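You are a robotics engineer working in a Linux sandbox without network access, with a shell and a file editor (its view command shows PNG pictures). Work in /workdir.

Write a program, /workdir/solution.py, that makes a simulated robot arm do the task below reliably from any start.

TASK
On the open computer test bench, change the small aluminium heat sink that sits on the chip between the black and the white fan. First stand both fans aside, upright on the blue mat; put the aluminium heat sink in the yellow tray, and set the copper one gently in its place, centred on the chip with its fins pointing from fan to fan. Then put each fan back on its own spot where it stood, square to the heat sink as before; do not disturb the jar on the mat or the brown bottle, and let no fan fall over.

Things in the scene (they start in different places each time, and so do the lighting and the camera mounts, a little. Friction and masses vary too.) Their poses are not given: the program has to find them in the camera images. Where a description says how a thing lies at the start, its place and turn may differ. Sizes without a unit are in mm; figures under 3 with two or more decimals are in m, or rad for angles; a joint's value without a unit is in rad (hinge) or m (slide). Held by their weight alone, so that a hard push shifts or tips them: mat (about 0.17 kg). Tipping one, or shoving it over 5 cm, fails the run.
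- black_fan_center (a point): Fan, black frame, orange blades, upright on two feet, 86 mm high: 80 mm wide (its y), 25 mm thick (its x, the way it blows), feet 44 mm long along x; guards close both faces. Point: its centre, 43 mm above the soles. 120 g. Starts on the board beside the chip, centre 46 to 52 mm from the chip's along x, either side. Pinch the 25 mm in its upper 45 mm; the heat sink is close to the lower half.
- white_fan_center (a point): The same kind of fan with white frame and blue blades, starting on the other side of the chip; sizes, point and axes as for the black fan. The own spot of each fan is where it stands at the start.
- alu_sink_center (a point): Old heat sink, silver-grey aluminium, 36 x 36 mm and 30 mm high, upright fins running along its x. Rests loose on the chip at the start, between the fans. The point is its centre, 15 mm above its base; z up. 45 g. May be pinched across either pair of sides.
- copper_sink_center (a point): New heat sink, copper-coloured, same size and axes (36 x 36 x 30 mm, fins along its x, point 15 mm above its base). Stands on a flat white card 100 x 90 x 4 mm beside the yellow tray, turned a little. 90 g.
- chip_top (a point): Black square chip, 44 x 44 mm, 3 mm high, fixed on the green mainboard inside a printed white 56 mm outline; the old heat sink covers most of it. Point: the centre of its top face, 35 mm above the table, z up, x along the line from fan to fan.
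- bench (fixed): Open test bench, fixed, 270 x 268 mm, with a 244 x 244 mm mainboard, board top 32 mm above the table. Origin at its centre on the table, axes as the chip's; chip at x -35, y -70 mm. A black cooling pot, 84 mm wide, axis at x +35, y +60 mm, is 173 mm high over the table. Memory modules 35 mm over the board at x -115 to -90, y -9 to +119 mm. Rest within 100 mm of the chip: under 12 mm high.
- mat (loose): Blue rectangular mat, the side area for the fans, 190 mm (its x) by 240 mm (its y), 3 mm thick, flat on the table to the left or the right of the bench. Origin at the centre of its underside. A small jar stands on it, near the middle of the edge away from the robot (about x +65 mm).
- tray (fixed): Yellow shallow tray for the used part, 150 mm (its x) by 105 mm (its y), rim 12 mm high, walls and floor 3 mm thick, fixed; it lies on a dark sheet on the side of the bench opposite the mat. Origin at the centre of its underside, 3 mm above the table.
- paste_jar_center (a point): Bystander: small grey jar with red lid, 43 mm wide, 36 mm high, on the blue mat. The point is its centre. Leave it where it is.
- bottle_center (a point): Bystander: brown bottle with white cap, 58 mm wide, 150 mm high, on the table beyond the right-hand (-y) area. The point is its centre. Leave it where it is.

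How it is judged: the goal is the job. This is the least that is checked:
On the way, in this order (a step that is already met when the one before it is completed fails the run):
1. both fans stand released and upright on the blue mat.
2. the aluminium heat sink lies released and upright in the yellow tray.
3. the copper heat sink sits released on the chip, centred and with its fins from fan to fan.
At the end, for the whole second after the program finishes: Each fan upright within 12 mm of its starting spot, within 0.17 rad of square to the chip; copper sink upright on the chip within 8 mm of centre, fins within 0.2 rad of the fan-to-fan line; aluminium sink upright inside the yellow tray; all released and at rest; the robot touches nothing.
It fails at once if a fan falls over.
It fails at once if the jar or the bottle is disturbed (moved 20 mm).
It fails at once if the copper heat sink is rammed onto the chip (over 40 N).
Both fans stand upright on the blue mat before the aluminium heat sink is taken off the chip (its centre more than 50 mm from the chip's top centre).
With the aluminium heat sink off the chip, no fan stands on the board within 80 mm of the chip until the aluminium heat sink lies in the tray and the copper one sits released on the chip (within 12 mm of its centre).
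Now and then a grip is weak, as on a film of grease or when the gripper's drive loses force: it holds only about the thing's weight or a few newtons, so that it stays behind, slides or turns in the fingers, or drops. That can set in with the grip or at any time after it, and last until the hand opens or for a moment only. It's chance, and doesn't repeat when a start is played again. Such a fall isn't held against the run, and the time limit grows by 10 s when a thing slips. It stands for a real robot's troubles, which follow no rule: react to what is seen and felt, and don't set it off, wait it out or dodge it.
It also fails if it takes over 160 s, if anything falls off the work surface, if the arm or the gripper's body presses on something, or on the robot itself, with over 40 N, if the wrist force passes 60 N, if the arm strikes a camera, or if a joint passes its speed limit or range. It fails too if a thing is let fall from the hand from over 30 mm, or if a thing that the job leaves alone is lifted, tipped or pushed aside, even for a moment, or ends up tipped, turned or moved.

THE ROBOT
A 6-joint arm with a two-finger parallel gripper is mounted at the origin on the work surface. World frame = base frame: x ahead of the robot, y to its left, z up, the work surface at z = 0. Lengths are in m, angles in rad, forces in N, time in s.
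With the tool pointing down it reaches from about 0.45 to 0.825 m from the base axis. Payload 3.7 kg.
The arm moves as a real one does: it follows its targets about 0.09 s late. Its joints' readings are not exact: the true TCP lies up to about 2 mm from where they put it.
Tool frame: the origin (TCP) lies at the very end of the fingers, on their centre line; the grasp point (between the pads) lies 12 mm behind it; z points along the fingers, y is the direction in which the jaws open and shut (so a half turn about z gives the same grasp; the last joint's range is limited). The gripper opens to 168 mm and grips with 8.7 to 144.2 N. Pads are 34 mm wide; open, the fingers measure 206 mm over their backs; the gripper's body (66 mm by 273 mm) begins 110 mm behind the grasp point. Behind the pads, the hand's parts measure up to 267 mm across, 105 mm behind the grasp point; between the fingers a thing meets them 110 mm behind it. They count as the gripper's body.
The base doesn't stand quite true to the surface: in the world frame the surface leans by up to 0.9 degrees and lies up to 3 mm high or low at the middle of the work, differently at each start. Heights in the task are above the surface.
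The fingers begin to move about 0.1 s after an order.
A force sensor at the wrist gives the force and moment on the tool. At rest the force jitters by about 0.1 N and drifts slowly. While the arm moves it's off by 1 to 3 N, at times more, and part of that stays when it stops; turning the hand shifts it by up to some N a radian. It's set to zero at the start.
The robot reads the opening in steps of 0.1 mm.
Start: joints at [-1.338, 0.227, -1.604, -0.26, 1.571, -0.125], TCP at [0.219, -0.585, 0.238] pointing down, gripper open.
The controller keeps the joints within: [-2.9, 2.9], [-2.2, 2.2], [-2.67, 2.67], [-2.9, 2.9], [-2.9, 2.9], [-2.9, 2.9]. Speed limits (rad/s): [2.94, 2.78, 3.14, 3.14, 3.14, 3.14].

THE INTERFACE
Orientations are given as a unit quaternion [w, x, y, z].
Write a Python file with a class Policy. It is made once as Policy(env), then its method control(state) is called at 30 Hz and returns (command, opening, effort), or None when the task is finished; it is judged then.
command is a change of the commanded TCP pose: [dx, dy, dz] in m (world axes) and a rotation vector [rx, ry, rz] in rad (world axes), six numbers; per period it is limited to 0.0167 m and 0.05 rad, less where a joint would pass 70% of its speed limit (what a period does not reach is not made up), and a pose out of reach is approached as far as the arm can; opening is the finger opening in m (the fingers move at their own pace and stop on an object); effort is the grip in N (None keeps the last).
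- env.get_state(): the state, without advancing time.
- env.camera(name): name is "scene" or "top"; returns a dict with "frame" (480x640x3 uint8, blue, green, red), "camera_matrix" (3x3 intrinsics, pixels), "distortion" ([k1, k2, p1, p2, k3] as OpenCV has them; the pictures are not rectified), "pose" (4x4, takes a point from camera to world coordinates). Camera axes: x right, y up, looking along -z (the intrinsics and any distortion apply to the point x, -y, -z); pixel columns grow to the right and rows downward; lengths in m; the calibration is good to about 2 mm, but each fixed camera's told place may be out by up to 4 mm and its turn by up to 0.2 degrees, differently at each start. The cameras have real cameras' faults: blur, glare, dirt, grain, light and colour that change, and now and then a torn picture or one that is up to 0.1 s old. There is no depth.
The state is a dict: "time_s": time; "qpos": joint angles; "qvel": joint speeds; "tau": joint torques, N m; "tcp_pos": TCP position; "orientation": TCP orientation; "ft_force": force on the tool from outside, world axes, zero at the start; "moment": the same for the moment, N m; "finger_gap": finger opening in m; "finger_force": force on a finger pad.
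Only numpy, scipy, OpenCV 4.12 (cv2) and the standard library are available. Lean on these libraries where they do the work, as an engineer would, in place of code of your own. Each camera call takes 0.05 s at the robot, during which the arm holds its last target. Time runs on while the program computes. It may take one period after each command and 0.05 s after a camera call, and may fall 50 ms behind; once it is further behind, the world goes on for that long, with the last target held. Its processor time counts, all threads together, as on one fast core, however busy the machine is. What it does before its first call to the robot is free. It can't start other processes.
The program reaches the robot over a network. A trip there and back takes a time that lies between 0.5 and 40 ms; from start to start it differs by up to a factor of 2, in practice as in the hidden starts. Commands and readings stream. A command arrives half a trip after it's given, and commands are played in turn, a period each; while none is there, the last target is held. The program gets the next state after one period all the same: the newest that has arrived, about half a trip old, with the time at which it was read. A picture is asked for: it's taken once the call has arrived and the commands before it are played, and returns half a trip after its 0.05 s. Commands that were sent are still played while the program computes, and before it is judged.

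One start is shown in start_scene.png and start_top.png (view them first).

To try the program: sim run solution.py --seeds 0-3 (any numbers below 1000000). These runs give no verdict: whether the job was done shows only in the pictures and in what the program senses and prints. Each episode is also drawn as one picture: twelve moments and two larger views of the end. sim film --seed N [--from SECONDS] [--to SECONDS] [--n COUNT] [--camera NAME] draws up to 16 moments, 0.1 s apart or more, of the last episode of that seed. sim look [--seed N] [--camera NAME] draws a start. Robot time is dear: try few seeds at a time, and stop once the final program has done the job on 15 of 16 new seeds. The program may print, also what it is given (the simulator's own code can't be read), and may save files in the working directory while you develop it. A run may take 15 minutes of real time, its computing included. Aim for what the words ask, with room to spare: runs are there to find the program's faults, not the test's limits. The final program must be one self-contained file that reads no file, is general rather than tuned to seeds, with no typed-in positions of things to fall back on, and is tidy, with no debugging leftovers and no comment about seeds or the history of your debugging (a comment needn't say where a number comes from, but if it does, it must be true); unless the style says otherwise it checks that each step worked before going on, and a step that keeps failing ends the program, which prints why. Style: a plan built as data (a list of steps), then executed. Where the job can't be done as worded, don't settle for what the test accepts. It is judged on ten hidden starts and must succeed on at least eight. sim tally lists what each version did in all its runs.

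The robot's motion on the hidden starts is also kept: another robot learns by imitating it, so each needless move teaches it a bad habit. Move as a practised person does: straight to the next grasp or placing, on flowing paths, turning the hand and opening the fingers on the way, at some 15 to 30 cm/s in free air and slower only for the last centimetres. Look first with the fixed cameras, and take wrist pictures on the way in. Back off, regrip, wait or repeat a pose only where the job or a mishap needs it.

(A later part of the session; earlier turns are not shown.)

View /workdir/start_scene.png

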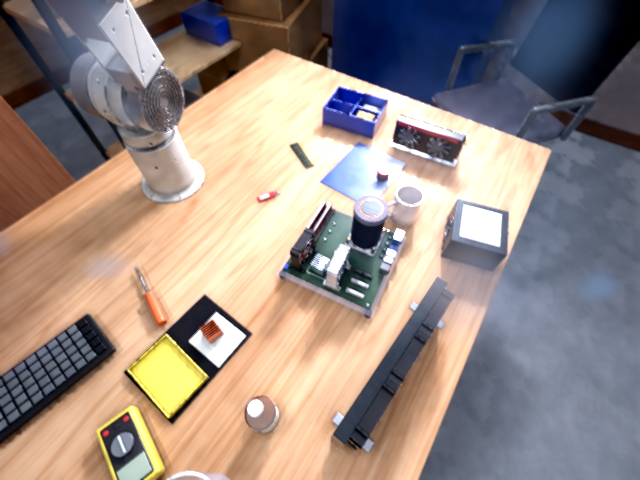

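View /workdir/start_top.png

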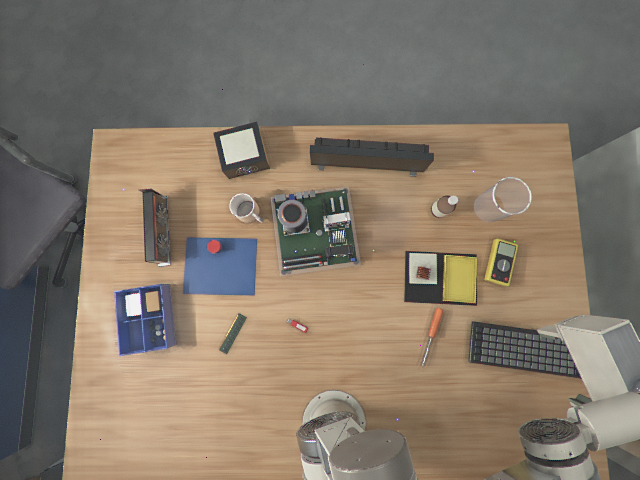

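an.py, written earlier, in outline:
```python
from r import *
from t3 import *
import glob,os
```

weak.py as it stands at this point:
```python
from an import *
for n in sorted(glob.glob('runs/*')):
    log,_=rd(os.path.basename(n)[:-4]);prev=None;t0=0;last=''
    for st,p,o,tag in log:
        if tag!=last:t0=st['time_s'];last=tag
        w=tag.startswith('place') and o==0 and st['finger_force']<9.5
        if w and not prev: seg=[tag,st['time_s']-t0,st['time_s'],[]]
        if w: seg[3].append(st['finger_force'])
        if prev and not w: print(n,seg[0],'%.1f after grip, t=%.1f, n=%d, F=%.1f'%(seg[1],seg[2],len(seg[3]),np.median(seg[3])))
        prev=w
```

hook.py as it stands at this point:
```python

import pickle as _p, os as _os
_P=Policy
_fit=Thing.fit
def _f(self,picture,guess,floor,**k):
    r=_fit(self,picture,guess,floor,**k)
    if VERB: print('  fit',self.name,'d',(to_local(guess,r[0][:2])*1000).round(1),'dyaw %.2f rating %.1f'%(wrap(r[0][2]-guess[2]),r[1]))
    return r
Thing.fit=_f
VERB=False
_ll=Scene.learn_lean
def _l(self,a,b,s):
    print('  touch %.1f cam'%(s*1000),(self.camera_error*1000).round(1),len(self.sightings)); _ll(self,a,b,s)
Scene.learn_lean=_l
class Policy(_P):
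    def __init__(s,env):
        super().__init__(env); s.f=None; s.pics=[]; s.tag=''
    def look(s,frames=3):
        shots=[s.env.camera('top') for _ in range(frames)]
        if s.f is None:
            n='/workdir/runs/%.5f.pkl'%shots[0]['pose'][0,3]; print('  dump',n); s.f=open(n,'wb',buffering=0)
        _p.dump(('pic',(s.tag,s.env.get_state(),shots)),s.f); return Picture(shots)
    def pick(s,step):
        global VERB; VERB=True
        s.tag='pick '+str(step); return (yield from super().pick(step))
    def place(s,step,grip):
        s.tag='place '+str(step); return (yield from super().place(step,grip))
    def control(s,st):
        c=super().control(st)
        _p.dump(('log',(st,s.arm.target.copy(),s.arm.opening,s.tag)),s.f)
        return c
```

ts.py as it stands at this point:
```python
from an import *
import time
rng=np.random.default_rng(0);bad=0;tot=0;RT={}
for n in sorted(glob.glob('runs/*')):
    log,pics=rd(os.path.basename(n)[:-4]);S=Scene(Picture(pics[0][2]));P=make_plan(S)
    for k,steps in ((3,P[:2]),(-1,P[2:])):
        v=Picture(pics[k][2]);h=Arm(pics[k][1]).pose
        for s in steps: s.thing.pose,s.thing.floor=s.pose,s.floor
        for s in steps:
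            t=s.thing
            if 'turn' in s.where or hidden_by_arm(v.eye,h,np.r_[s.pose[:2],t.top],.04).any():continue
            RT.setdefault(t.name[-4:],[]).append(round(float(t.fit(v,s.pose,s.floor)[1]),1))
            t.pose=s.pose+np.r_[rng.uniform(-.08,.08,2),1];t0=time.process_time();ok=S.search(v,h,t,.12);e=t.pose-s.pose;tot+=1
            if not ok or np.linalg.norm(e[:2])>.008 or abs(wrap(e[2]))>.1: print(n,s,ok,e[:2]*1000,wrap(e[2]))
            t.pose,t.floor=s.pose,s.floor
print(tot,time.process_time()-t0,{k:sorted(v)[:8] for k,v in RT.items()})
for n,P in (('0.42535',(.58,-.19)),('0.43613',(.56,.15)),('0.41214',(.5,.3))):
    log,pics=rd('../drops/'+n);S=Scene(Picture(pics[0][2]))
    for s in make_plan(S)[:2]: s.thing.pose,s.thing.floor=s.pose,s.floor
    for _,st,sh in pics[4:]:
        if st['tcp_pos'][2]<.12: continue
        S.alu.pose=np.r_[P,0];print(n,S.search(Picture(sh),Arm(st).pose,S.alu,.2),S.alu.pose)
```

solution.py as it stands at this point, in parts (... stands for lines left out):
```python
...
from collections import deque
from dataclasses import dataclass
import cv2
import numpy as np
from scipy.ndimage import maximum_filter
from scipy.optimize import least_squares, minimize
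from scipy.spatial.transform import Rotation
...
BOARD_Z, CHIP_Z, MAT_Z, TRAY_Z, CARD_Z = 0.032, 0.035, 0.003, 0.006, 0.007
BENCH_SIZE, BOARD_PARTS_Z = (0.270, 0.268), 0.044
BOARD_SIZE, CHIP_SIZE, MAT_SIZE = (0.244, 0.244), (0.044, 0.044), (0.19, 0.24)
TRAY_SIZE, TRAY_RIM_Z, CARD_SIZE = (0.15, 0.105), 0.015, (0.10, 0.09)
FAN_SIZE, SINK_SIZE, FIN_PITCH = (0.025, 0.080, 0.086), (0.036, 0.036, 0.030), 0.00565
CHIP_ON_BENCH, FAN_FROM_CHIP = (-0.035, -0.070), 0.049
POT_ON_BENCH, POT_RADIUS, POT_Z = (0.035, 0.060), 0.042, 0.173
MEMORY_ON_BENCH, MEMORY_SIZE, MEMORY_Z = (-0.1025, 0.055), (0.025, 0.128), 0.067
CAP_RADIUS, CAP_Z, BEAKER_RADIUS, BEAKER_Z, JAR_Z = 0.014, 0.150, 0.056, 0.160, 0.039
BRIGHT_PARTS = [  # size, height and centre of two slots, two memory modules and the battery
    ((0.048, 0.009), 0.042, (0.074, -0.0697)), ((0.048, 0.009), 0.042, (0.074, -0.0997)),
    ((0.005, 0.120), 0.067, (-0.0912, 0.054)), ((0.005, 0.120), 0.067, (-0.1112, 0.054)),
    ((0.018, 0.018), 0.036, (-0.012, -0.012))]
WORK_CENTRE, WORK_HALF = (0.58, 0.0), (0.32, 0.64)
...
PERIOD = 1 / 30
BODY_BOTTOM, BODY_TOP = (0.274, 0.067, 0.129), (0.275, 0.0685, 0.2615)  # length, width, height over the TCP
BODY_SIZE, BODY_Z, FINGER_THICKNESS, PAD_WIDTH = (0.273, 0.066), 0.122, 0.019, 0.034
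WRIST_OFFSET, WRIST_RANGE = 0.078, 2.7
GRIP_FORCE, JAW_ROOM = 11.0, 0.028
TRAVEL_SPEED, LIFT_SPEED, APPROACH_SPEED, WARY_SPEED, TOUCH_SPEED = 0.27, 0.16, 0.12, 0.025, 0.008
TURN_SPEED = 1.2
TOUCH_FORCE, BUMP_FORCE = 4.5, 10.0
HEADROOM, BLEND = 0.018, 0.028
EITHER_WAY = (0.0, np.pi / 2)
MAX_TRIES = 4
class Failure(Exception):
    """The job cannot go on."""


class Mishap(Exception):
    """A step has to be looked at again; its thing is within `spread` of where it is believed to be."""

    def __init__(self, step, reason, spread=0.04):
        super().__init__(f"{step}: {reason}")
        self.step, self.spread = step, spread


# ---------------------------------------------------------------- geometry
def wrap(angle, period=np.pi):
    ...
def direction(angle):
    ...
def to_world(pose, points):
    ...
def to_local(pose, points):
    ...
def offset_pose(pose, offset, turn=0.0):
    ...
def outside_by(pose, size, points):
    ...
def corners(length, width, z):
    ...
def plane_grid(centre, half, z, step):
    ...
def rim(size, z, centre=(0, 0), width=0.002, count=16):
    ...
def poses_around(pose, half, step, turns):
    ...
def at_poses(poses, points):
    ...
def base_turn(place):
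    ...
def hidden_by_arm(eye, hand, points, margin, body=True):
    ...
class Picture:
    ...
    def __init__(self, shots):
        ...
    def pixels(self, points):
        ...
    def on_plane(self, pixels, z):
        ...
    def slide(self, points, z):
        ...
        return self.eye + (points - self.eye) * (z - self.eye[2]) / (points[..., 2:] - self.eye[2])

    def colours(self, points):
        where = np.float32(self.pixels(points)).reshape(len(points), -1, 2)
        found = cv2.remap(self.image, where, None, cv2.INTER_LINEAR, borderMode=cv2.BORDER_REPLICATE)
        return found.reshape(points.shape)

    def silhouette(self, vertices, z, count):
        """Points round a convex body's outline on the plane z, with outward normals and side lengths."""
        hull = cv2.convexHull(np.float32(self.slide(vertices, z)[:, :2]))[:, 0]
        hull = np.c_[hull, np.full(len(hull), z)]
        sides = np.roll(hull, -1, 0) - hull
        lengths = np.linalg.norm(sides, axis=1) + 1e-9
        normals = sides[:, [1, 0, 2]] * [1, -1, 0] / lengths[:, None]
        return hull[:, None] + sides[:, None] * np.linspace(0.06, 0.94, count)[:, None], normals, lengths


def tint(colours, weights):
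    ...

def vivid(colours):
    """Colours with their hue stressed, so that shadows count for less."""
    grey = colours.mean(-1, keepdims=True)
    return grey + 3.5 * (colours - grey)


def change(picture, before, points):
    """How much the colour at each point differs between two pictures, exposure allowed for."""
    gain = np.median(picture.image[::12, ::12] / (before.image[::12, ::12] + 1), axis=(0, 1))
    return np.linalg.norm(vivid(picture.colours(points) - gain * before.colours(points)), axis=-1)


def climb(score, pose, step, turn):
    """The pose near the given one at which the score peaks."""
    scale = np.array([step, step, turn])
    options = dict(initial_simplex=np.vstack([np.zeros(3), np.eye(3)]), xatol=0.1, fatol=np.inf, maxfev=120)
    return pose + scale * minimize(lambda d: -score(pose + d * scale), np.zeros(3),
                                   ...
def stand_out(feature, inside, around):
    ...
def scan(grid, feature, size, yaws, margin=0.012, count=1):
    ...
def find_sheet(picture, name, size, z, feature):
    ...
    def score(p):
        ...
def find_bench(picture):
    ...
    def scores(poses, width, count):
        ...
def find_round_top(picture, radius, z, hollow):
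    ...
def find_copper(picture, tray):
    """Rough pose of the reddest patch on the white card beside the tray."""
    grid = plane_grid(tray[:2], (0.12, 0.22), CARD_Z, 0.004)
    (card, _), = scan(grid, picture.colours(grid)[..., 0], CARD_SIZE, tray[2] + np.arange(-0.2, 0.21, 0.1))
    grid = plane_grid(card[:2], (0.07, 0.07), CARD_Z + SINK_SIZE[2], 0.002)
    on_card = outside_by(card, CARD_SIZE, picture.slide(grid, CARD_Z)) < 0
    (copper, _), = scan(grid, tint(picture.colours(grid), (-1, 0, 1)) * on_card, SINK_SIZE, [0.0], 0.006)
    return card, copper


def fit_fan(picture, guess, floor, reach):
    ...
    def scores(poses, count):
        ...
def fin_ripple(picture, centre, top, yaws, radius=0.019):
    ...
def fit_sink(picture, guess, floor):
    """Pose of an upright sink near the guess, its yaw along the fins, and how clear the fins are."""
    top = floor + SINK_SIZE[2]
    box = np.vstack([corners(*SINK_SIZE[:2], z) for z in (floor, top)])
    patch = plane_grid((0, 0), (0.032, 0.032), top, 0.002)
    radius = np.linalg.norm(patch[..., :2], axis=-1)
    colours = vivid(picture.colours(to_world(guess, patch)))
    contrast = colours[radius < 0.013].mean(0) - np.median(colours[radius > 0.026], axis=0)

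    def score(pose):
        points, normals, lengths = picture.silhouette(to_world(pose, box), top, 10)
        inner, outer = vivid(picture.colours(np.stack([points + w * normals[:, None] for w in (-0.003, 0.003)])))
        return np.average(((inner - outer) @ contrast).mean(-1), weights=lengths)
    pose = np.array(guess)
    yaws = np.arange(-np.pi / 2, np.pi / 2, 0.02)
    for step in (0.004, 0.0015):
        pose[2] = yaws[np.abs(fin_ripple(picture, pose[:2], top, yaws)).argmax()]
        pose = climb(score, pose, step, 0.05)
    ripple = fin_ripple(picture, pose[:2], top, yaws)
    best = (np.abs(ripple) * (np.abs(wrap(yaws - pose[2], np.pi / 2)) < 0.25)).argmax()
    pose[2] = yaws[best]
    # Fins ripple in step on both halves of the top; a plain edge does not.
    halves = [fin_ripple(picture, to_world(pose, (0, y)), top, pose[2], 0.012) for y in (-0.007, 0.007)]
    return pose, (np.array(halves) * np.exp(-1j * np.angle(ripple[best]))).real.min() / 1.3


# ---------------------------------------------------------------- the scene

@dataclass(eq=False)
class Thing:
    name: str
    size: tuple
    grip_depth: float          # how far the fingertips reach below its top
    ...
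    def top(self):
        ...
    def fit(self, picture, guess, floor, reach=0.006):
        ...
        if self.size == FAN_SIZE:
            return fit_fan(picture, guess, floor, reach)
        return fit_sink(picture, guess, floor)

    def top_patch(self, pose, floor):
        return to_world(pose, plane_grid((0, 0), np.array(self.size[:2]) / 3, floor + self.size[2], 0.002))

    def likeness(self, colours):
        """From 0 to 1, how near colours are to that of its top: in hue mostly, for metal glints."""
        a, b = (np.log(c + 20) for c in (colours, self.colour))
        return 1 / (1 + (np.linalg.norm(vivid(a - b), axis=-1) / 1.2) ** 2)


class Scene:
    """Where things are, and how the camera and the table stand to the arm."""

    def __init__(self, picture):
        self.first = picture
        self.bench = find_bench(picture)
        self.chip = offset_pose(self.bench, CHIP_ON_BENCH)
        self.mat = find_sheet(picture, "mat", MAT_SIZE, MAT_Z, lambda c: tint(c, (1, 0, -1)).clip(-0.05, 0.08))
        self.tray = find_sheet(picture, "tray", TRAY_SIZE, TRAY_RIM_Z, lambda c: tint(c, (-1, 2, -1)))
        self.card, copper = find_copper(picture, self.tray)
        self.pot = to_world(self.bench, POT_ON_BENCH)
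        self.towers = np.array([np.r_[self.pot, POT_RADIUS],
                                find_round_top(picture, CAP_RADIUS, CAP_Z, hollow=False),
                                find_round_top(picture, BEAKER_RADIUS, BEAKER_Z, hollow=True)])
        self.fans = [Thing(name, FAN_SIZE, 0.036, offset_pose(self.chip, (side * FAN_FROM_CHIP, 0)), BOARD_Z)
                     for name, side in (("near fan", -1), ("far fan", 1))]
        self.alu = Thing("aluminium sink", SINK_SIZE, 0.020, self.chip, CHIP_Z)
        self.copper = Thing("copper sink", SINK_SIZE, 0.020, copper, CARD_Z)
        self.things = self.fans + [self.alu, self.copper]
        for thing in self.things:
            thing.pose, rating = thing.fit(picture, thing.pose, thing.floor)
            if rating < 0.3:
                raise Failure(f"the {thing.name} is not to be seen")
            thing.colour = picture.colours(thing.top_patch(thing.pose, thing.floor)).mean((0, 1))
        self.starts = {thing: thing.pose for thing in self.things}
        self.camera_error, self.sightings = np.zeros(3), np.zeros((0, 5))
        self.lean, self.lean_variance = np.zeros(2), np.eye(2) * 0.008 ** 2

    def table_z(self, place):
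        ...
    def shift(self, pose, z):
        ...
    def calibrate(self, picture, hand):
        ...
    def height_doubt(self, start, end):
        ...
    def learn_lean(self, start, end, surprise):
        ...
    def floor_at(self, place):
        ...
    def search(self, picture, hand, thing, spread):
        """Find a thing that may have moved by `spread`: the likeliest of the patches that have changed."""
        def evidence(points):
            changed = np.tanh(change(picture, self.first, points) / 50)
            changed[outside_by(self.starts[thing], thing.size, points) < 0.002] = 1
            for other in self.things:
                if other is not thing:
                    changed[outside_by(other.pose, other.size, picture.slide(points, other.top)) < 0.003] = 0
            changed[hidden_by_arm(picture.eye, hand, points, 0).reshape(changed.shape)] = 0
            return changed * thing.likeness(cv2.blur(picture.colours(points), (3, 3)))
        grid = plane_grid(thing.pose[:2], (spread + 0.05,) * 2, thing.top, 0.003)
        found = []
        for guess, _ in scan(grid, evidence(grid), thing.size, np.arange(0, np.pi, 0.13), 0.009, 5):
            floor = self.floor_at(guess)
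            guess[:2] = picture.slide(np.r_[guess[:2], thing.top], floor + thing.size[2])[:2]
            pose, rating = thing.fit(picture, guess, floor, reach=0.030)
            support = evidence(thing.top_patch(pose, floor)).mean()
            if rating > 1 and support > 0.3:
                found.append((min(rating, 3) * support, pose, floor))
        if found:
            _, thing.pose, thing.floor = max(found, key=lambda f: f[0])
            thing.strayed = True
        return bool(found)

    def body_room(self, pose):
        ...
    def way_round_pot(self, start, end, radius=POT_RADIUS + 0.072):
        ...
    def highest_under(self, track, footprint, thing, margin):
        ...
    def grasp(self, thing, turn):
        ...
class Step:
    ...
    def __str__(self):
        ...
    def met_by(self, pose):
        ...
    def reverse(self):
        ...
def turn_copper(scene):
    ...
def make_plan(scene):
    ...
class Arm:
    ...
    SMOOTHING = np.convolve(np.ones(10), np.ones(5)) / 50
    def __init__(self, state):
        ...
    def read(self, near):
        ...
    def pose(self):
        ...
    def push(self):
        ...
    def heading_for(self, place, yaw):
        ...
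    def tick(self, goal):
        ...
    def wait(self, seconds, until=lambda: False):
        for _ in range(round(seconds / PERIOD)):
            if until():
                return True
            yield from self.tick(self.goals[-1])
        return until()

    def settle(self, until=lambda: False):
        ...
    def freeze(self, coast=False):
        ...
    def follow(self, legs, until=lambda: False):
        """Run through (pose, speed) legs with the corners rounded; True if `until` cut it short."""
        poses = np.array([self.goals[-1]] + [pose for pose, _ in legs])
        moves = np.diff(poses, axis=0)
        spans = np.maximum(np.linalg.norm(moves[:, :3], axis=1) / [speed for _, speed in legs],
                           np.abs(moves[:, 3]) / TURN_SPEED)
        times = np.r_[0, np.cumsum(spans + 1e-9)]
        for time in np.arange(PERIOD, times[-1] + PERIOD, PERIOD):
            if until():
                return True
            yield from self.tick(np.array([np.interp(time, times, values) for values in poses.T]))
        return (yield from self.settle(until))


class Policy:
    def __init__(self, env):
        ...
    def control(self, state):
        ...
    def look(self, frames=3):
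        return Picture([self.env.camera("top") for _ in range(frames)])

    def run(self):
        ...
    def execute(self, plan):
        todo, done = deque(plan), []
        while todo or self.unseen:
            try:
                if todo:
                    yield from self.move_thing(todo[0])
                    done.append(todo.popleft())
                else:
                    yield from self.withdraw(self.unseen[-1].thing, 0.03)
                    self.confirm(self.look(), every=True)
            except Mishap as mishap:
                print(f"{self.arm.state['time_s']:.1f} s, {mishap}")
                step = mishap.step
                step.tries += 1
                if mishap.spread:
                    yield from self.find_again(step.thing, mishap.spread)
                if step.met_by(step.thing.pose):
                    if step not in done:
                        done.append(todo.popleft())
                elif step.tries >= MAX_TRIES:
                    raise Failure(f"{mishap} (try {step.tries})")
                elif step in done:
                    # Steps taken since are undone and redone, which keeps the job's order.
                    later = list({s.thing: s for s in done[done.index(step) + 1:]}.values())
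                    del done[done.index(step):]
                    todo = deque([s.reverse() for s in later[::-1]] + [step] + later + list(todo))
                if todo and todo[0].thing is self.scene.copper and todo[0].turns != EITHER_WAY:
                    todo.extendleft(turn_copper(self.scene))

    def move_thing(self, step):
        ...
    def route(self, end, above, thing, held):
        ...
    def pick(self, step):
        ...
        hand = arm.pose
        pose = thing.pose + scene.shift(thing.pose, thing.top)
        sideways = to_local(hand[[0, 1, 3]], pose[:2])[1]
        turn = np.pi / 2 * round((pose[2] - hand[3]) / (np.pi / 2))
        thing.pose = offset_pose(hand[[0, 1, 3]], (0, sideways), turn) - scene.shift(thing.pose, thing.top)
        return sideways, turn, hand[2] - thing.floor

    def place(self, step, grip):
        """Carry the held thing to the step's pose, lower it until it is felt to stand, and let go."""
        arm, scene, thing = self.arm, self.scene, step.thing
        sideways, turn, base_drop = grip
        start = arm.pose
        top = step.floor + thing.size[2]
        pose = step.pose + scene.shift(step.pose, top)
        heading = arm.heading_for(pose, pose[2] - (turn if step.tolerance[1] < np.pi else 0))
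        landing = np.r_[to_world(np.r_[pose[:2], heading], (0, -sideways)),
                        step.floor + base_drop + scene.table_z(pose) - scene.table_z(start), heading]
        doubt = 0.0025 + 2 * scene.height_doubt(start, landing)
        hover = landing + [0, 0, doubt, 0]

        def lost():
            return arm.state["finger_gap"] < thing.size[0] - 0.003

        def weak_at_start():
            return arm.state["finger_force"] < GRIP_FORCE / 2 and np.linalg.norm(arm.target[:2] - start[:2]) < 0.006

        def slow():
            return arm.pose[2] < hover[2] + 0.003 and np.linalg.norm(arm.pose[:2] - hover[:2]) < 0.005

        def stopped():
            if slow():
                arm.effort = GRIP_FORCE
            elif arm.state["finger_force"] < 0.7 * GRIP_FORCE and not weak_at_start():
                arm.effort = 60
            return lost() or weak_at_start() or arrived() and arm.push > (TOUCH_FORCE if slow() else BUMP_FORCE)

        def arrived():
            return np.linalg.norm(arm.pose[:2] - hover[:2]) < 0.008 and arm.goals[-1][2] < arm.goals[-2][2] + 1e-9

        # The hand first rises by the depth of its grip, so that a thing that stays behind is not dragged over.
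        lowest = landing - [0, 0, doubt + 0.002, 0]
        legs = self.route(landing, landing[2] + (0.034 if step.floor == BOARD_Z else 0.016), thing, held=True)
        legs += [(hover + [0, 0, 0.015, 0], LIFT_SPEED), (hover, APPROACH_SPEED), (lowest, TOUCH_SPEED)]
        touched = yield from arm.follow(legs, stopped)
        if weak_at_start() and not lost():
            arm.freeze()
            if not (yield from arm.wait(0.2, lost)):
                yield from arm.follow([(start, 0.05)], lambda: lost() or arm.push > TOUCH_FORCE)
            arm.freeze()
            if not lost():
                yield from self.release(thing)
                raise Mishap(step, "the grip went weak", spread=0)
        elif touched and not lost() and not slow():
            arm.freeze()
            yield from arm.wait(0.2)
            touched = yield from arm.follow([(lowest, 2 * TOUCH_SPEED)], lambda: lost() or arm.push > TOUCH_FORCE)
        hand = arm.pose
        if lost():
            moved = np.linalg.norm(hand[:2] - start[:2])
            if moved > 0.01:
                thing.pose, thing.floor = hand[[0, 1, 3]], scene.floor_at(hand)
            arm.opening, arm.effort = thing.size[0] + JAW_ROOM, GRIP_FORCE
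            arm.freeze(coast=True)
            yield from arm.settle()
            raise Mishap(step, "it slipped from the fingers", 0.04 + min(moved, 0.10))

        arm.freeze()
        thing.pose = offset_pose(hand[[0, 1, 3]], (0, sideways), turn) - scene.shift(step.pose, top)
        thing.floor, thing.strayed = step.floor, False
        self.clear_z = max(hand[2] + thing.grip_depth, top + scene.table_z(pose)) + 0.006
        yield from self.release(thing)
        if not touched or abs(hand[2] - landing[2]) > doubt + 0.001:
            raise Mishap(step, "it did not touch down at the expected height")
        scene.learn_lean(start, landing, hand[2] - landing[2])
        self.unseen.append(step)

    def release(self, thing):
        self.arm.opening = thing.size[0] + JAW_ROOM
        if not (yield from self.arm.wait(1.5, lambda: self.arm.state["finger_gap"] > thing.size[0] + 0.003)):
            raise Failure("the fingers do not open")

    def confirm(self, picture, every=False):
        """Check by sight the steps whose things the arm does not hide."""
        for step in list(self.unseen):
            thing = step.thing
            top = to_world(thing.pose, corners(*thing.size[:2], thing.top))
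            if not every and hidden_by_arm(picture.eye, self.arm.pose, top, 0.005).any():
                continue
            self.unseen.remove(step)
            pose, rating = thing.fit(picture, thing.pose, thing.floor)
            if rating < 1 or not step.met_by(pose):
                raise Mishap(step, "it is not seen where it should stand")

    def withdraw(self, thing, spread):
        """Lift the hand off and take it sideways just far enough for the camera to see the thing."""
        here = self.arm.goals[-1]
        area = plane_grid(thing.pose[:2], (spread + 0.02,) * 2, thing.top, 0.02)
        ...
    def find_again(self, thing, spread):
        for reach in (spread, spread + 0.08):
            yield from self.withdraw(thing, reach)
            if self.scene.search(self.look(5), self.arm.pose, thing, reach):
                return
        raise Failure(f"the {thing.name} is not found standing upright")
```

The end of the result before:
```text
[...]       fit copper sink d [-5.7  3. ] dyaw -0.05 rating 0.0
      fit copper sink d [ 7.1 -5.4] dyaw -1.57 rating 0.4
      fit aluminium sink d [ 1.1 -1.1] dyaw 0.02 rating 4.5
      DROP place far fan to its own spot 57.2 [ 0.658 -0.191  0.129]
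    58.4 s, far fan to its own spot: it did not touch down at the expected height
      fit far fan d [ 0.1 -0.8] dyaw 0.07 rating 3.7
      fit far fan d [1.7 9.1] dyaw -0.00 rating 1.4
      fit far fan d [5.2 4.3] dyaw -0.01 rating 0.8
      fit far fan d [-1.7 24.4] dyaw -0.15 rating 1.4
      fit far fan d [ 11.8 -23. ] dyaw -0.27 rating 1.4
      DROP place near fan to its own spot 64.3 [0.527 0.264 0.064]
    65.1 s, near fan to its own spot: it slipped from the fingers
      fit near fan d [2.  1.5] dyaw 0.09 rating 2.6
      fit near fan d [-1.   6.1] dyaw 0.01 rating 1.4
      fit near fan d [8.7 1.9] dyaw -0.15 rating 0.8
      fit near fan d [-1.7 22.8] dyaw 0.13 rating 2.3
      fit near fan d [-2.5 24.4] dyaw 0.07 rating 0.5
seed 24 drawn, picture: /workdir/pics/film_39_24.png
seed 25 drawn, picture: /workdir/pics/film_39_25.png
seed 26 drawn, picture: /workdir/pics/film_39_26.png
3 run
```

```bash
cd /workdir; mv runs/* drops/ 2>/dev/null; cp old/* runs/; cat > col.py <<'E'
from an import *
rows={}
def d(t,v,p,fl):
    c=v.colours(t.top_patch(p,fl)).mean((0,1));g=np.median(v.image[::12,::12]/(S.first.image[::12,::12]+1),axis=(0,1));x=np.log(c/g+20)-np.log(t.colour+20)
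    return np.linalg.norm(x-x.mean()),x.mean()
for n in sorted(glob.glob('runs/*')):
    log,pics=rd(os.path.basename(n)[:-4]);S=Scene(Picture(pics[0][2]));P=make_plan(S)
    for k,steps,other in ((3,P[:2],-1),(-1,P[2:],3)):
        for s in steps:
            t=s.thing
            if 'turn' in s.where: continue
            nm=t.name if 'sink' in t.name else ('white' if t.colour.mean()>100 else 'black')
            for kk,lab in((k,'pos'),(other if k==3 else 4,'neg')):
                v=Picture(pics[kk][2]);h=Arm(pics[kk][1]).pose
                if hidden_by_arm(v.eye,h,np.r_[s.pose[:2],t.top],.03).any():continue
                p,r=t.fit(v,s.pose,s.floor);rows.setdefault((nm,s.where,lab),[]).append([*d(t,v,p,s.floor),r])
for k in sorted(rows): a=np.array(rows[k]);print(k,len(a),'chroma',a[:,0].min().round(2),a[:,0].max().round(2),'bright',a[:,1].min().round(2),a[:,1].max().round(2),'rating',a[:,2].min().round(1),a[:,2].max().round(1))
E
python3 col.py
```

```text
('aluminium sink', 'the tray', 'neg') 2 chroma 0.01 0.31 bright 0.06 0.46 rating 0.0 18.7
('aluminium sink', 'the tray', 'pos') 6 chroma 0.03 0.15 bright -0.1 0.21 rating 5.8 10.6
('black', 'its own spot', 'neg') 10 chroma 0.1 0.15 bright -0.17 0.16 rating 0.9 1.8
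('black', 'its own spot', 'pos') 11 chroma 0.0 0.08 bright -0.16 -0.0 rating 1.4 2.3
('black', 'the mat', 'neg') 7 chroma 0.21 0.36 bright 0.26 0.64 rating -0.4 1.9
('black', 'the mat', 'pos') 11 chroma 0.0 0.06 bright -0.3 0.42 rating 1.6 2.6
('copper sink', 'the chip', 'neg') 10 chroma 0.28 0.48 bright -0.63 0.41 rating 0.1 24.1
('copper sink', 'the chip', 'pos') 11 chroma 0.01 0.17 bright -0.47 0.28 rating 1.6 21.3
('white', 'its own spot', 'neg') 9 chroma 0.09 0.16 bright -1.15 -0.71 rating 0.7 2.0
('white', 'its own spot', 'pos') 11 chroma 0.0 0.01 bright -0.25 0.0 rating 2.8 4.0
('white', 'the mat', 'neg') 8 chroma 0.28 0.39 bright -0.76 -0.44 rating -0.0 2.4
('white', 'the mat', 'pos') 11 chroma 0.0 0.02 bright -0.4 0.14 rating 2.8 4.6
```

```bash
cd /workdir; python3 - <<'E'
s=open('solution.py').read()
def R(a,b):
    global s
    assert s.count(a)==1,(a,s.count(a)); s=s.replace(a,b)
def B(a,b,new):
    global s
    i=s.index(a);j=s.index(b,i);s=s[:i]+new+s[j:]
B('    ripple = fin_ripple(picture, pose[:2], top, yaws)\n    best','# ---------------------------------------------------------------- the scene','''

    def fins_along(side):
        near = side + np.linspace(-0.24, 0.24, 25)
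        ripple = fin_ripple(picture, pose[:2], top, near)
        best = np.abs(ripple).argmax()
        turned = np.r_[pose[:2], wrap(near[best])]
        # Fins ripple in step on both halves of the top; a plain edge does not.
        halves = [fin_ripple(picture, to_world(turned, (0, y)), top, near[best], 0.012) for y in (-0.007, 0.007)]
        return turned, (np.array(halves) * np.exp(-1j * np.angle(ripple[best]))).real.min() / 1.3
    return max((fins_along(pose[2] + turn) for turn in EITHER_WAY), key=lambda fit: fit[1])


'''[1:])
B('    def likeness','class Scene','''    def likeness(self, colours):
        """From 0 to 1, how near colours are to that of its top. Metal glints, so sinks get more leeway."""
        hue_leeway, light_leeway = (0.09, 0.65) if self.size == FAN_SIZE else (0.22, 1.0)
        ratio = np.log((colours + 20) / (self.colour + 20))
        light = ratio.mean(-1, keepdims=True)
        return 1 / (1 + (((ratio - light) / hue_leeway) ** 2).sum(-1) + (light[..., 0] / light_leeway) ** 2)


''')
R('''    def silhouette(''','''    def exposed_like(self, other):
        """Match the overall light and colour to another picture's."""
        self.image /= np.median((self.image[::12, ::12] + 1) / (other.image[::12, ::12] + 1), axis=(0, 1))
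        return self

    def silhouette(''')
B('def change(','def climb','''def change(picture, before, points):
    """How much the colour at each point differs between two pictures."""
    return np.linalg.norm(vivid(picture.colours(points) - before.colours(points)), axis=-1)


''')
R('''        return Picture([self.env.camera("top") for _ in range(frames)])
''','''        picture = Picture([self.env.camera("top") for _ in range(frames)])
        return picture.exposed_like(self.scene.first) if self.scene else picture
''')
B("        found = []\n        for guess, _ in scan",'        if found:','''        guesses = [(thing.pose, thing.floor)]
        for guess, _ in scan(grid, evidence(grid), thing.size, np.arange(0, np.pi, 0.13), 0.009, 4):
            floor = self.floor_at(guess)
            guess[:2] = picture.slide(np.r_[guess[:2], thing.top], floor + thing.size[2])[:2]
            guesses.append((guess, floor))
        found = []
        for guess, floor in guesses:
            pose, rating = thing.fit(picture, guess, floor, reach=0.010)
            support = evidence(thing.top_patch(pose, floor)).mean()
            nearness = 1 / (1 + (np.linalg.norm(pose[:2] - thing.pose[:2]) / spread) ** 2)
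            if rating > 1 and support > 0.3:
                found.append((min(rating, 3) * support ** 2 * nearness, pose, floor))
''')
R('''            pose, rating = thing.fit(picture, thing.pose, thing.floor)
            if rating < 1 or not step.met_by(pose):
                raise Mishap(step, "it is not seen where it should stand")''','''            pose, rating = thing.fit(picture, thing.pose, thing.floor)
            likeness = thing.likeness(picture.colours(thing.top_patch(pose, thing.floor)).mean((0, 1)))
            if rating < 0.5 or likeness < 0.3 or not step.met_by(pose):
                raise Mishap(step, "it is not seen where it should stand")''')
R('spread=0.04):','spread=0.025):')
B('    def place(','    def release(','''    def place(self, step, grip):
        """Carry the held thing to the step's pose, stand it there and let go."""
        arm, scene, thing = self.arm, self.scene, step.thing
        sideways, turn, base_drop = grip
        start = arm.pose
        top = step.floor + thing.size[2]
        shift = scene.shift(step.pose, top)
        pose = step.pose + shift
        heading = arm.heading_for(pose, pose[2] - (turn if step.tolerance[1] < np.pi else 0))
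        landing = np.r_[to_world(np.r_[pose[:2], heading], (0, -sideways)),
                        step.floor + base_drop + scene.table_z(pose) - scene.table_z(start), heading]
        doubt = 0.0025 + 2 * scene.height_doubt(start, landing)
        touched = yield from self.carry(step, landing, doubt)

        hand = arm.pose
        thing.pose = offset_pose(hand[[0, 1, 3]], (0, sideways), turn) - shift
        thing.floor, thing.strayed = step.floor, False
        self.clear_z = max(hand[2] + thing.grip_depth, top + scene.table_z(pose)) + 0.006
        yield from self.release(thing)
        if not touched or abs(hand[2] - landing[2]) > doubt + 0.001:
            raise Mishap(step, "it did not touch down at the expected height")
        scene.learn_lean(start, landing, hand[2] - landing[2])
        self.unseen.append(step)

    def carry(self, step, landing, doubt):
        """Take the held thing over and down, feeling for slips; return whether it was felt to touch down."""
        arm, thing = self.arm, step.thing
        start = arm.pose
        hover, lowest = landing + [0, 0, doubt, 0], landing - [0, 0, doubt + 0.002, 0]
        wary = hover + [0, 0, thing.grip_depth + 0.004, 0]
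        last_legs = [(hover, WARY_SPEED), (lowest, TOUCH_SPEED)]
        weakened = False

        def over(pose, place, within):
            return np.linalg.norm(pose[:2] - place[:2]) < within

        def lost():
            return arm.state["finger_gap"] < thing.size[0] - 0.003

        def touching():
            return lost() or arm.push > TOUCH_FORCE

        def creeping():
            return arm.pose[2] < hover[2] + 0.003 and over(arm.pose, landing, 0.005)

        def interrupted():
            nonlocal weakened
            weakened = weakened or arm.state["finger_force"] < 0.7 * GRIP_FORCE
            goal = arm.goals[-1]
            descending = over(goal, landing, 1e-4) and goal[2] <= arm.goals[-2][2]
            if weakened:
                arm.effort = 60
                return lost() or over(arm.target, start, 0.006) or descending and goal[2] < wary[2]
            bumped = over(arm.pose, landing, 0.008) and arm.push > (TOUCH_FORCE if creeping() else BUMP_FORCE)
            return lost() or descending and bumped

        legs = self.route(landing, landing[2] + (0.034 if step.floor == BOARD_Z else 0.016), thing, held=True)
        legs += [(hover + [0, 0, 0.015, 0], LIFT_SPEED), (hover, APPROACH_SPEED), (lowest, TOUCH_SPEED)]
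        touched = yield from arm.follow(legs, interrupted)
        arm.effort = GRIP_FORCE
        put_back = weakened and over(arm.target, start, 0.006)
        if touched and not lost() and (weakened or not creeping()):
            # A weak grip or an early bump: the thing may hang lower than it did, so the rest is done by feel.
            if put_back or arm.goals[-1][2] < wary[2] - 0.01:
                arm.freeze()
                yield from arm.wait(0.1, lost)
            legs = [(start, 2 * WARY_SPEED)] if put_back else last_legs[int(arm.goals[-1][2] < hover[2]):]
            yield from arm.wait(0.3 if not put_back and not creeping() else 0, lost) if False else ()
            touched = yield from arm.follow(legs, lambda: lost() or arm.push > TOUCH_FORCE + (0 if arm.slow else 3))
        if lost():
            moved = np.linalg.norm(arm.pose[:2] - start[:2])
            if moved > 0.015:
                thing.pose, thing.floor = arm.pose[[0, 1, 3]], self.scene.floor_at(arm.pose)
            arm.opening = thing.size[0] + JAW_ROOM
            arm.freeze(coast=True)
            yield from arm.settle()
            raise Mishap(step, "it slipped from the fingers", 0.025 + min(moved, 0.09))
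        arm.freeze()
        if put_back:
            yield from self.release(thing)
            raise Mishap(step, "the grip went weak", spread=0)
        return touched

''')
R('''            yield from arm.wait(0.3 if not put_back and not creeping() else 0, lost) if False else ()
            touched = yield from arm.follow(legs, lambda: lost() or arm.push > TOUCH_FORCE + (0 if arm.slow else 3))
''','''            touched = yield from arm.follow(legs, lambda: lost() or arm.push > TOUCH_FORCE + 1.5)
''')
R('''        def touching():
            return lost() or arm.push > TOUCH_FORCE

''','')
R('''                if mishap.spread:
                    yield from self.find_again(step.thing, mishap.spread)
''','''                if mishap.spread and not (yield from self.find_again(step.thing, mishap.spread)):
                    if step not in done:
                        raise Failure(f"{mishap}, and it is not found standing upright")
                    print(f"{step}: the pictures are unclear; it was felt to stand, so the job goes on")
                    continue
''')
R('''                return
        raise Failure(f"the {thing.name} is not found standing upright")''','''                return True
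        return False''')
open('solution.py','w').write(s)
h=open('hook.py').read()
h=h.replace("_p.dump(('pic',(s.tag,s.env.get_state(),shots)),s.f); return Picture(shots)","""p=Picture(shots); one=dict(shots[0],frame=p.image.round().astype(np.uint8))
        _p.dump(('pic',(s.tag,s.env.get_state(),[one]*3)),s.f); return p.exposed_like(s.scene.first) if s.scene else p""")
open('hook.py','w').write(h)
E
sed -i 's/v=Picture(pics\[k\]\[2\]);h/v=Picture(pics[k][2]).exposed_like(S.first);h/; s/S.search(Picture(sh),/S.search(Picture(sh).exposed_like(S.first),/' ts.py
cat >> ts.py <<'E'
for n,nm,ks in (('0.42535',0,[2]),('0.45523',0,[2,3]),('0.43613',1,[2])):
    log,pics=rd('../drops/'+n)
    for k in ks:
        S=Scene(Picture(pics[0][2]));t=S.fans[nm];p=t.pose;print(n,S.search(Picture(pics[k][2]).exposed_like(S.first),Arm(pics[k][1]).pose,t,.025),(t.pose-p)*1000)
E
sed -i "s/^for n,P in (('0.42535'.*/for n,P in (('0.41214',(.5,.3)),):/" ts.py; python3 ts.py
cat > mg.py <<'E'
from an import *
o=[]
def m(v,t,p,fl):
    p,r=t.fit(v,p,fl);top=fl+.03;near=p[2]+np.pi/2+np.linspace(-.24,.24,25);rp=fin_ripple(v,p[:2],top,near);b=abs(rp).argmax();q=np.r_[p[:2],near[b]]
    hv=np.array([fin_ripple(v,to_world(q,(0,y)),top,near[b],.012) for y in(-.007,.007)]);o.append((r,(hv*np.exp(-1j*np.angle(rp[b]))).real.min()/1.3))
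for s in range(16):
    v=Picture(load(s)['top']);S=Scene(v);m(v,S.copper,S.copper.pose,CARD_Z)
for n in glob.glob('runs/*')+glob.glob('drops/*'):
    log,pics=rd('../'+n[:-4]);v=Picture(pics[0][2]);S=Scene(v);m(v,S.copper,S.copper.pose,CARD_Z)
    if n[0]=='r':m(Picture(pics[-1][2]),S.copper,S.chip,CHIP_Z)
o=np.array(o);print(o[np.argsort(o[:,0]-o[:,1])[:8]].T,o[:,1].max())
E
python3 mg.py
```

```text
runs/0.41857.pkl near fan to the mat True [1.59 8.17] -0.005436581933013329
runs/0.42637.pkl far fan to the mat True [  1.6  -12.04] 0.03579211660898918
runs/0.42637.pkl near fan to its own spot True [ 0.15 14.27] 0.05966686984718095
runs/0.43518.pkl far fan to its own spot True [  2.47 -22.87] -0.00348507578170576
runs/0.44894.pkl near fan to the mat True [-1.21 11.53] -0.018633980888140833
runs/0.46486.pkl far fan to the mat True [-1.28 31.04] 0.02856252758567024
58 0.0945132469999983 {' fan': [1.4, 1.6, 1.6, 1.7, 1.7, 1.7, 1.7, 1.8], 'sink': [1.6, 3.0, 3.1, 4.4, 5.9, 6.1, 6.2, 6.9]}
0.41214 False [0.5 0.3 0. ]
0.42535 True [  10.5   -25.47 1719.82]
0.45523 True [-7.48  4.36 20.08]
0.45523 True [-7.12  4.3  34.06]
0.43613 True [  15.68   19.39 3161.96]
[[ 1.58  0.71  1.9   1.62  1.84  1.78  3.06  2.51]
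 [ 1.35  0.22  0.38 -0.03  0.1   0.02  1.08  0.36]] 10.352850242856492
```

```bash
cd /workdir; cat > c3.py <<'E'
from an import *
L=[]
for n,nm,k in (('0.42535',0,2),('0.45523',0,2),('0.43613',1,2)):
    log,pics=rd('../drops/'+n);S=Scene(Picture(pics[0][2]));t=S.fans[nm];p=t.pose
    v=Picture(pics[k][2]).exposed_like(S.first);S.search(v,Arm(pics[k][1]).pose,t,.025)
    for w,q in((S.first,p),(v,t.pose)):
        im,o=crop(w,np.r_[p[:2],.1],40,4);box(im,w,o,q,t.size,t.top,4);L.append(im)
def m(v,t,p,fl):
    p,r=t.fit(v,p,fl);top=fl+.03;near=p[2]+np.pi/2+np.linspace(-.24,.24,25);rp=fin_ripple(v,p[:2],top,near);b=abs(rp).argmax();q=np.r_[p[:2],near[b]]
    hv=np.array([fin_ripple(v,to_world(q,(0,y)),top,near[b],.012) for y in(-.007,.007)]);x=(hv*np.exp(-1j*np.angle(rp[b]))).real.min()/1.3
    if r<2.2*x or r<1:
        print(n,fl,r,x,p,abs(rp[b]),abs(fin_ripple(v,p[:2],top,p[2])));im,o=crop(v,np.r_[p[:2],top],10,16);box(im,v,o,p,(.05,0),top,16);L.append(im)
for n in glob.glob('runs/*')+glob.glob('drops/*'):
    log,pics=rd('../'+n[:-4]);v=Picture(pics[0][2]);S=Scene(v);m(v,S.copper,S.copper.pose,CARD_Z)
    if n[0]=='r':m(Picture(pics[-1][2]),S.copper,S.chip,CHIP_Z)
for n in range(16):
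    v=Picture(load(n)['top']);S=Scene(v);m(v,S.copper,S.copper.pose,CARD_Z)
cv2.imwrite('pics/a.png',mos(L,6))
E
python3 c3.py
```

View /workdir/pics/a.png

```text
runs/0.43518.pkl 0.007 1.5809197810682234 1.345720708349106 [ 0.53  0.42 -1.44] 2.0733235534430787 5.19609004651351
runs/0.41857.pkl 0.007 16.575523488588626 10.352850242856492 [ 0.46  0.25 -0.96] 5.019850072358126 21.651077638828717
drops/0.41214.pkl 0.007 0.7069758316927628 0.22467701276968527 [ 0.51  0.3  -1.18] 0.5814382610092381 1.575718068041638
```

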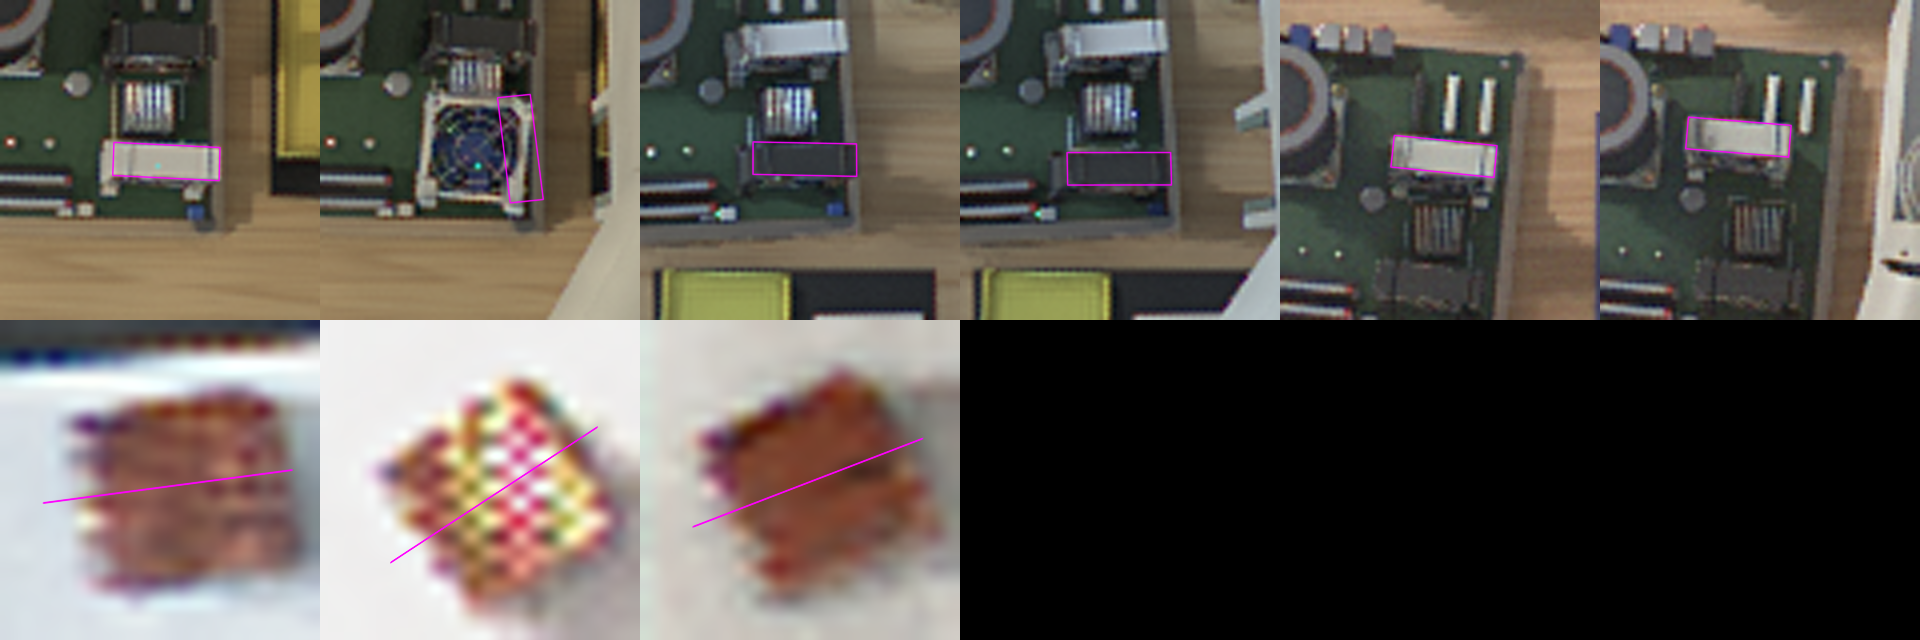

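```bash
cd /workdir; python3 - <<'E'
s=open('solution.py').read()
def R(a,b):
    global s
    assert s.count(a)==1,(a,s.count(a)); s=s.replace(a,b)
def B(a,b,new):
    global s
    i=s.index(a);j=s.index(b,i);s=s[:i]+new+s[j:]
B('\n    def fins_along','# ---------------------------------------------------------------- the scene','''    ripple = fin_ripple(picture, pose[:2], top, yaws)
    best = (np.abs(ripple) * (np.abs(wrap(yaws - pose[2], np.pi / 2)) < 0.25)).argmax()
    pose[2] = yaws[best]
    # Fins ripple in step on both halves of the top; a plain edge does not.
    halves = np.array([fin_ripple(picture, to_world(pose, (0, y)), top, pose[2], 0.012) for y in (-0.007, 0.007)])
    return pose, (halves * np.exp(-1j * np.angle(ripple[best]))).real.min() / 0.8


''')
R('''            if rating < 0.3:
''','''            if thing in self.fans and rating < 0.5:
''')
R('''    (copper, _), = scan(grid, tint(picture.colours(grid), (-1, 0, 1)) * on_card, SINK_SIZE, [0.0], 0.006)
''','''    (copper, contrast), = scan(grid, tint(picture.colours(grid), (-1, 0, 1)) * on_card, SINK_SIZE, [0.0], 0.006)
    if contrast < 0.015:
        raise Failure("the copper sink is not to be seen")
''')
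R('''                    if step not in done:
                        raise Failure(f"{mishap}, and''','''                    if step not in done or step.tries > 1:
                        raise Failure(f"{mishap}, and''')
open('solution.py','w').write(s)
E
rm runs/*; cat solution.py hook.py > dev.py; sim run dev.py --seeds 28-35 | grep -v '  touch\|drawn\|fan d'; python3 weak.py; sim tally | tail -2
```

```text
seed 28: ran (43.57 s, 0.19 s of it while the program computed)
  peaks (forces smoothed over 0.04 s; joint_speed as a share of its limit): {'wrist_N': 12.01, 'joint_speed': 0.3}
  printed:
      dump /workdir/runs/0.43645.pkl
      fit aluminium sink d [ 0.7 -1.1] dyaw 0.00 rating 28.0
      fit copper sink d [ 1.2 -1.4] dyaw -0.04 rating 5.1
    Done: the heat sink is changed and both fans are back.
seed 29: ran (40.24 s, 0.19 s of it while the program computed)
  peaks (forces smoothed over 0.04 s; joint_speed as a share of its limit): {'wrist_N': 13.75, 'joint_speed': 0.25}
  printed:
      dump /workdir/runs/0.44813.pkl
      fit aluminium sink d [-2.3  1.7] dyaw -0.02 rating 20.3
      fit copper sink d [ 0.5 -0.2] dyaw -0.03 rating 16.2
    Done: the heat sink is changed and both fans are back.
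seed 30: ran (45.05 s, 0.21 s of it while the program computed)
  peaks (forces smoothed over 0.04 s; joint_speed as a share of its limit): {'wrist_N': 12.64, 'joint_speed': 0.24}
  printed:
      dump /workdir/runs/0.41562.pkl
      fit aluminium sink d [1.1 0.5] dyaw -0.01 rating 8.3
      fit copper sink d [-0.5 -0.9] dyaw -0.03 rating 7.4
    Done: the heat sink is changed and both fans are back.
seed 31: stopped at 20.34 s: the force at the wrist passed 60 N (20.34 s, 0.2 s of it while the program computed)
  peaks (forces smoothed over 0.04 s; joint_speed as a share of its limit): {'wrist_N': 67.22, 'joint_speed': 0.26}
  printed:
      dump /workdir/runs/0.40627.pkl
    19.8 s, aluminium sink to the tray: the grip went weak
    20.3 s, aluminium sink to the tray: the fingers met something on the way
seed 32: ran (43.82 s, 0.2 s of it while the program computed)
  peaks (forces smoothed over 0.04 s; joint_speed as a share of its limit): {'wrist_N': 13.59, 'joint_speed': 0.42}
  printed:
      dump /workdir/runs/0.43100.pkl
    24.5 s, copper sink to the chip: the grip went weak
      fit aluminium sink d [-1.7  2.7] dyaw -0.00 rating 12.7
      fit copper sink d [-1.9 -4. ] dyaw -0.05 rating 12.2
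    Done: the heat sink is changed and both fans are back.
seed 33: ran (40.21 s, 0.21 s of it while the program computed)
  peaks (forces smoothed over 0.04 s; joint_speed as a share of its limit): {'wrist_N': 12.52, 'joint_speed': 0.24}
  printed:
      dump /workdir/runs/0.45845.pkl
      fit aluminium sink d [-0.8  3.3] dyaw 0.02 rating 20.8
      fit copper sink d [ 0.2 -1.3] dyaw -0.01 rating 18.7
    Done: the heat sink is changed and both fans are back.
seed 34: ran (41.3 s, 0.23 s of it while the program computed)
  peaks (forces smoothed over 0.04 s; joint_speed as a share of its limit): {'wrist_N': 12.09, 'joint_speed': 0.21}
  printed:
      dump /workdir/runs/0.43064.pkl
      fit aluminium sink d [-0.2  1.9] dyaw -0.01 rating 1.1
      fit copper sink d [ 0.8 -1.1] dyaw 0.01 rating 13.5
    Done: the heat sink is changed and both fans are back.
seed 35: ran (51.63 s, 0.29 s of it while the program computed)
  peaks (forces smoothed over 0.04 s; joint_speed as a share of its limit): {'wrist_N': 13.29, 'joint_speed': 0.51}
  printed:
      dump /workdir/runs/0.44337.pkl
    25.6 s, copper sink to the chip: it slipped from the fingers
      fit copper sink d [ 7.1 14. ] dyaw -0.24 rating 6.9
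      fit copper sink d [-3.4  0.8] dyaw -0.21 rating 6.7
      fit copper sink d [-4.1 -2.8] dyaw -0.68 rating -1.1
      fit copper sink d [1.3 0. ] dyaw -1.44 rating -0.1
      fit copper sink d [ 2.5 -7.1] dyaw -0.07 rating 0.0
      fit aluminium sink d [ 0.8 -0.2] dyaw -0.01 rating 25.6
      fit copper sink d [-0.2 -0.6] dyaw -0.03 rating 5.4
    Done: the heat sink is changed and both fans are back.
8 run
runs/0.40627.pkl place aluminium sink to the tray 0.4 after grip, t=19.4, n=4, F=6.8
runs/0.43100.pkl place copper sink to the chip 0.1 after grip, t=23.7, n=17, F=2.5
runs/0.44337.pkl place copper sink to the chip 0.1 after grip, t=24.8, n=12, F=8.7
version 10, dev.py: 8 runs, on seeds 28-35; peak wrist force 67 N, highest fall 10 mm, largest shift of a thing to be left alone 471 mm
The program as it stands hasn't run.
```

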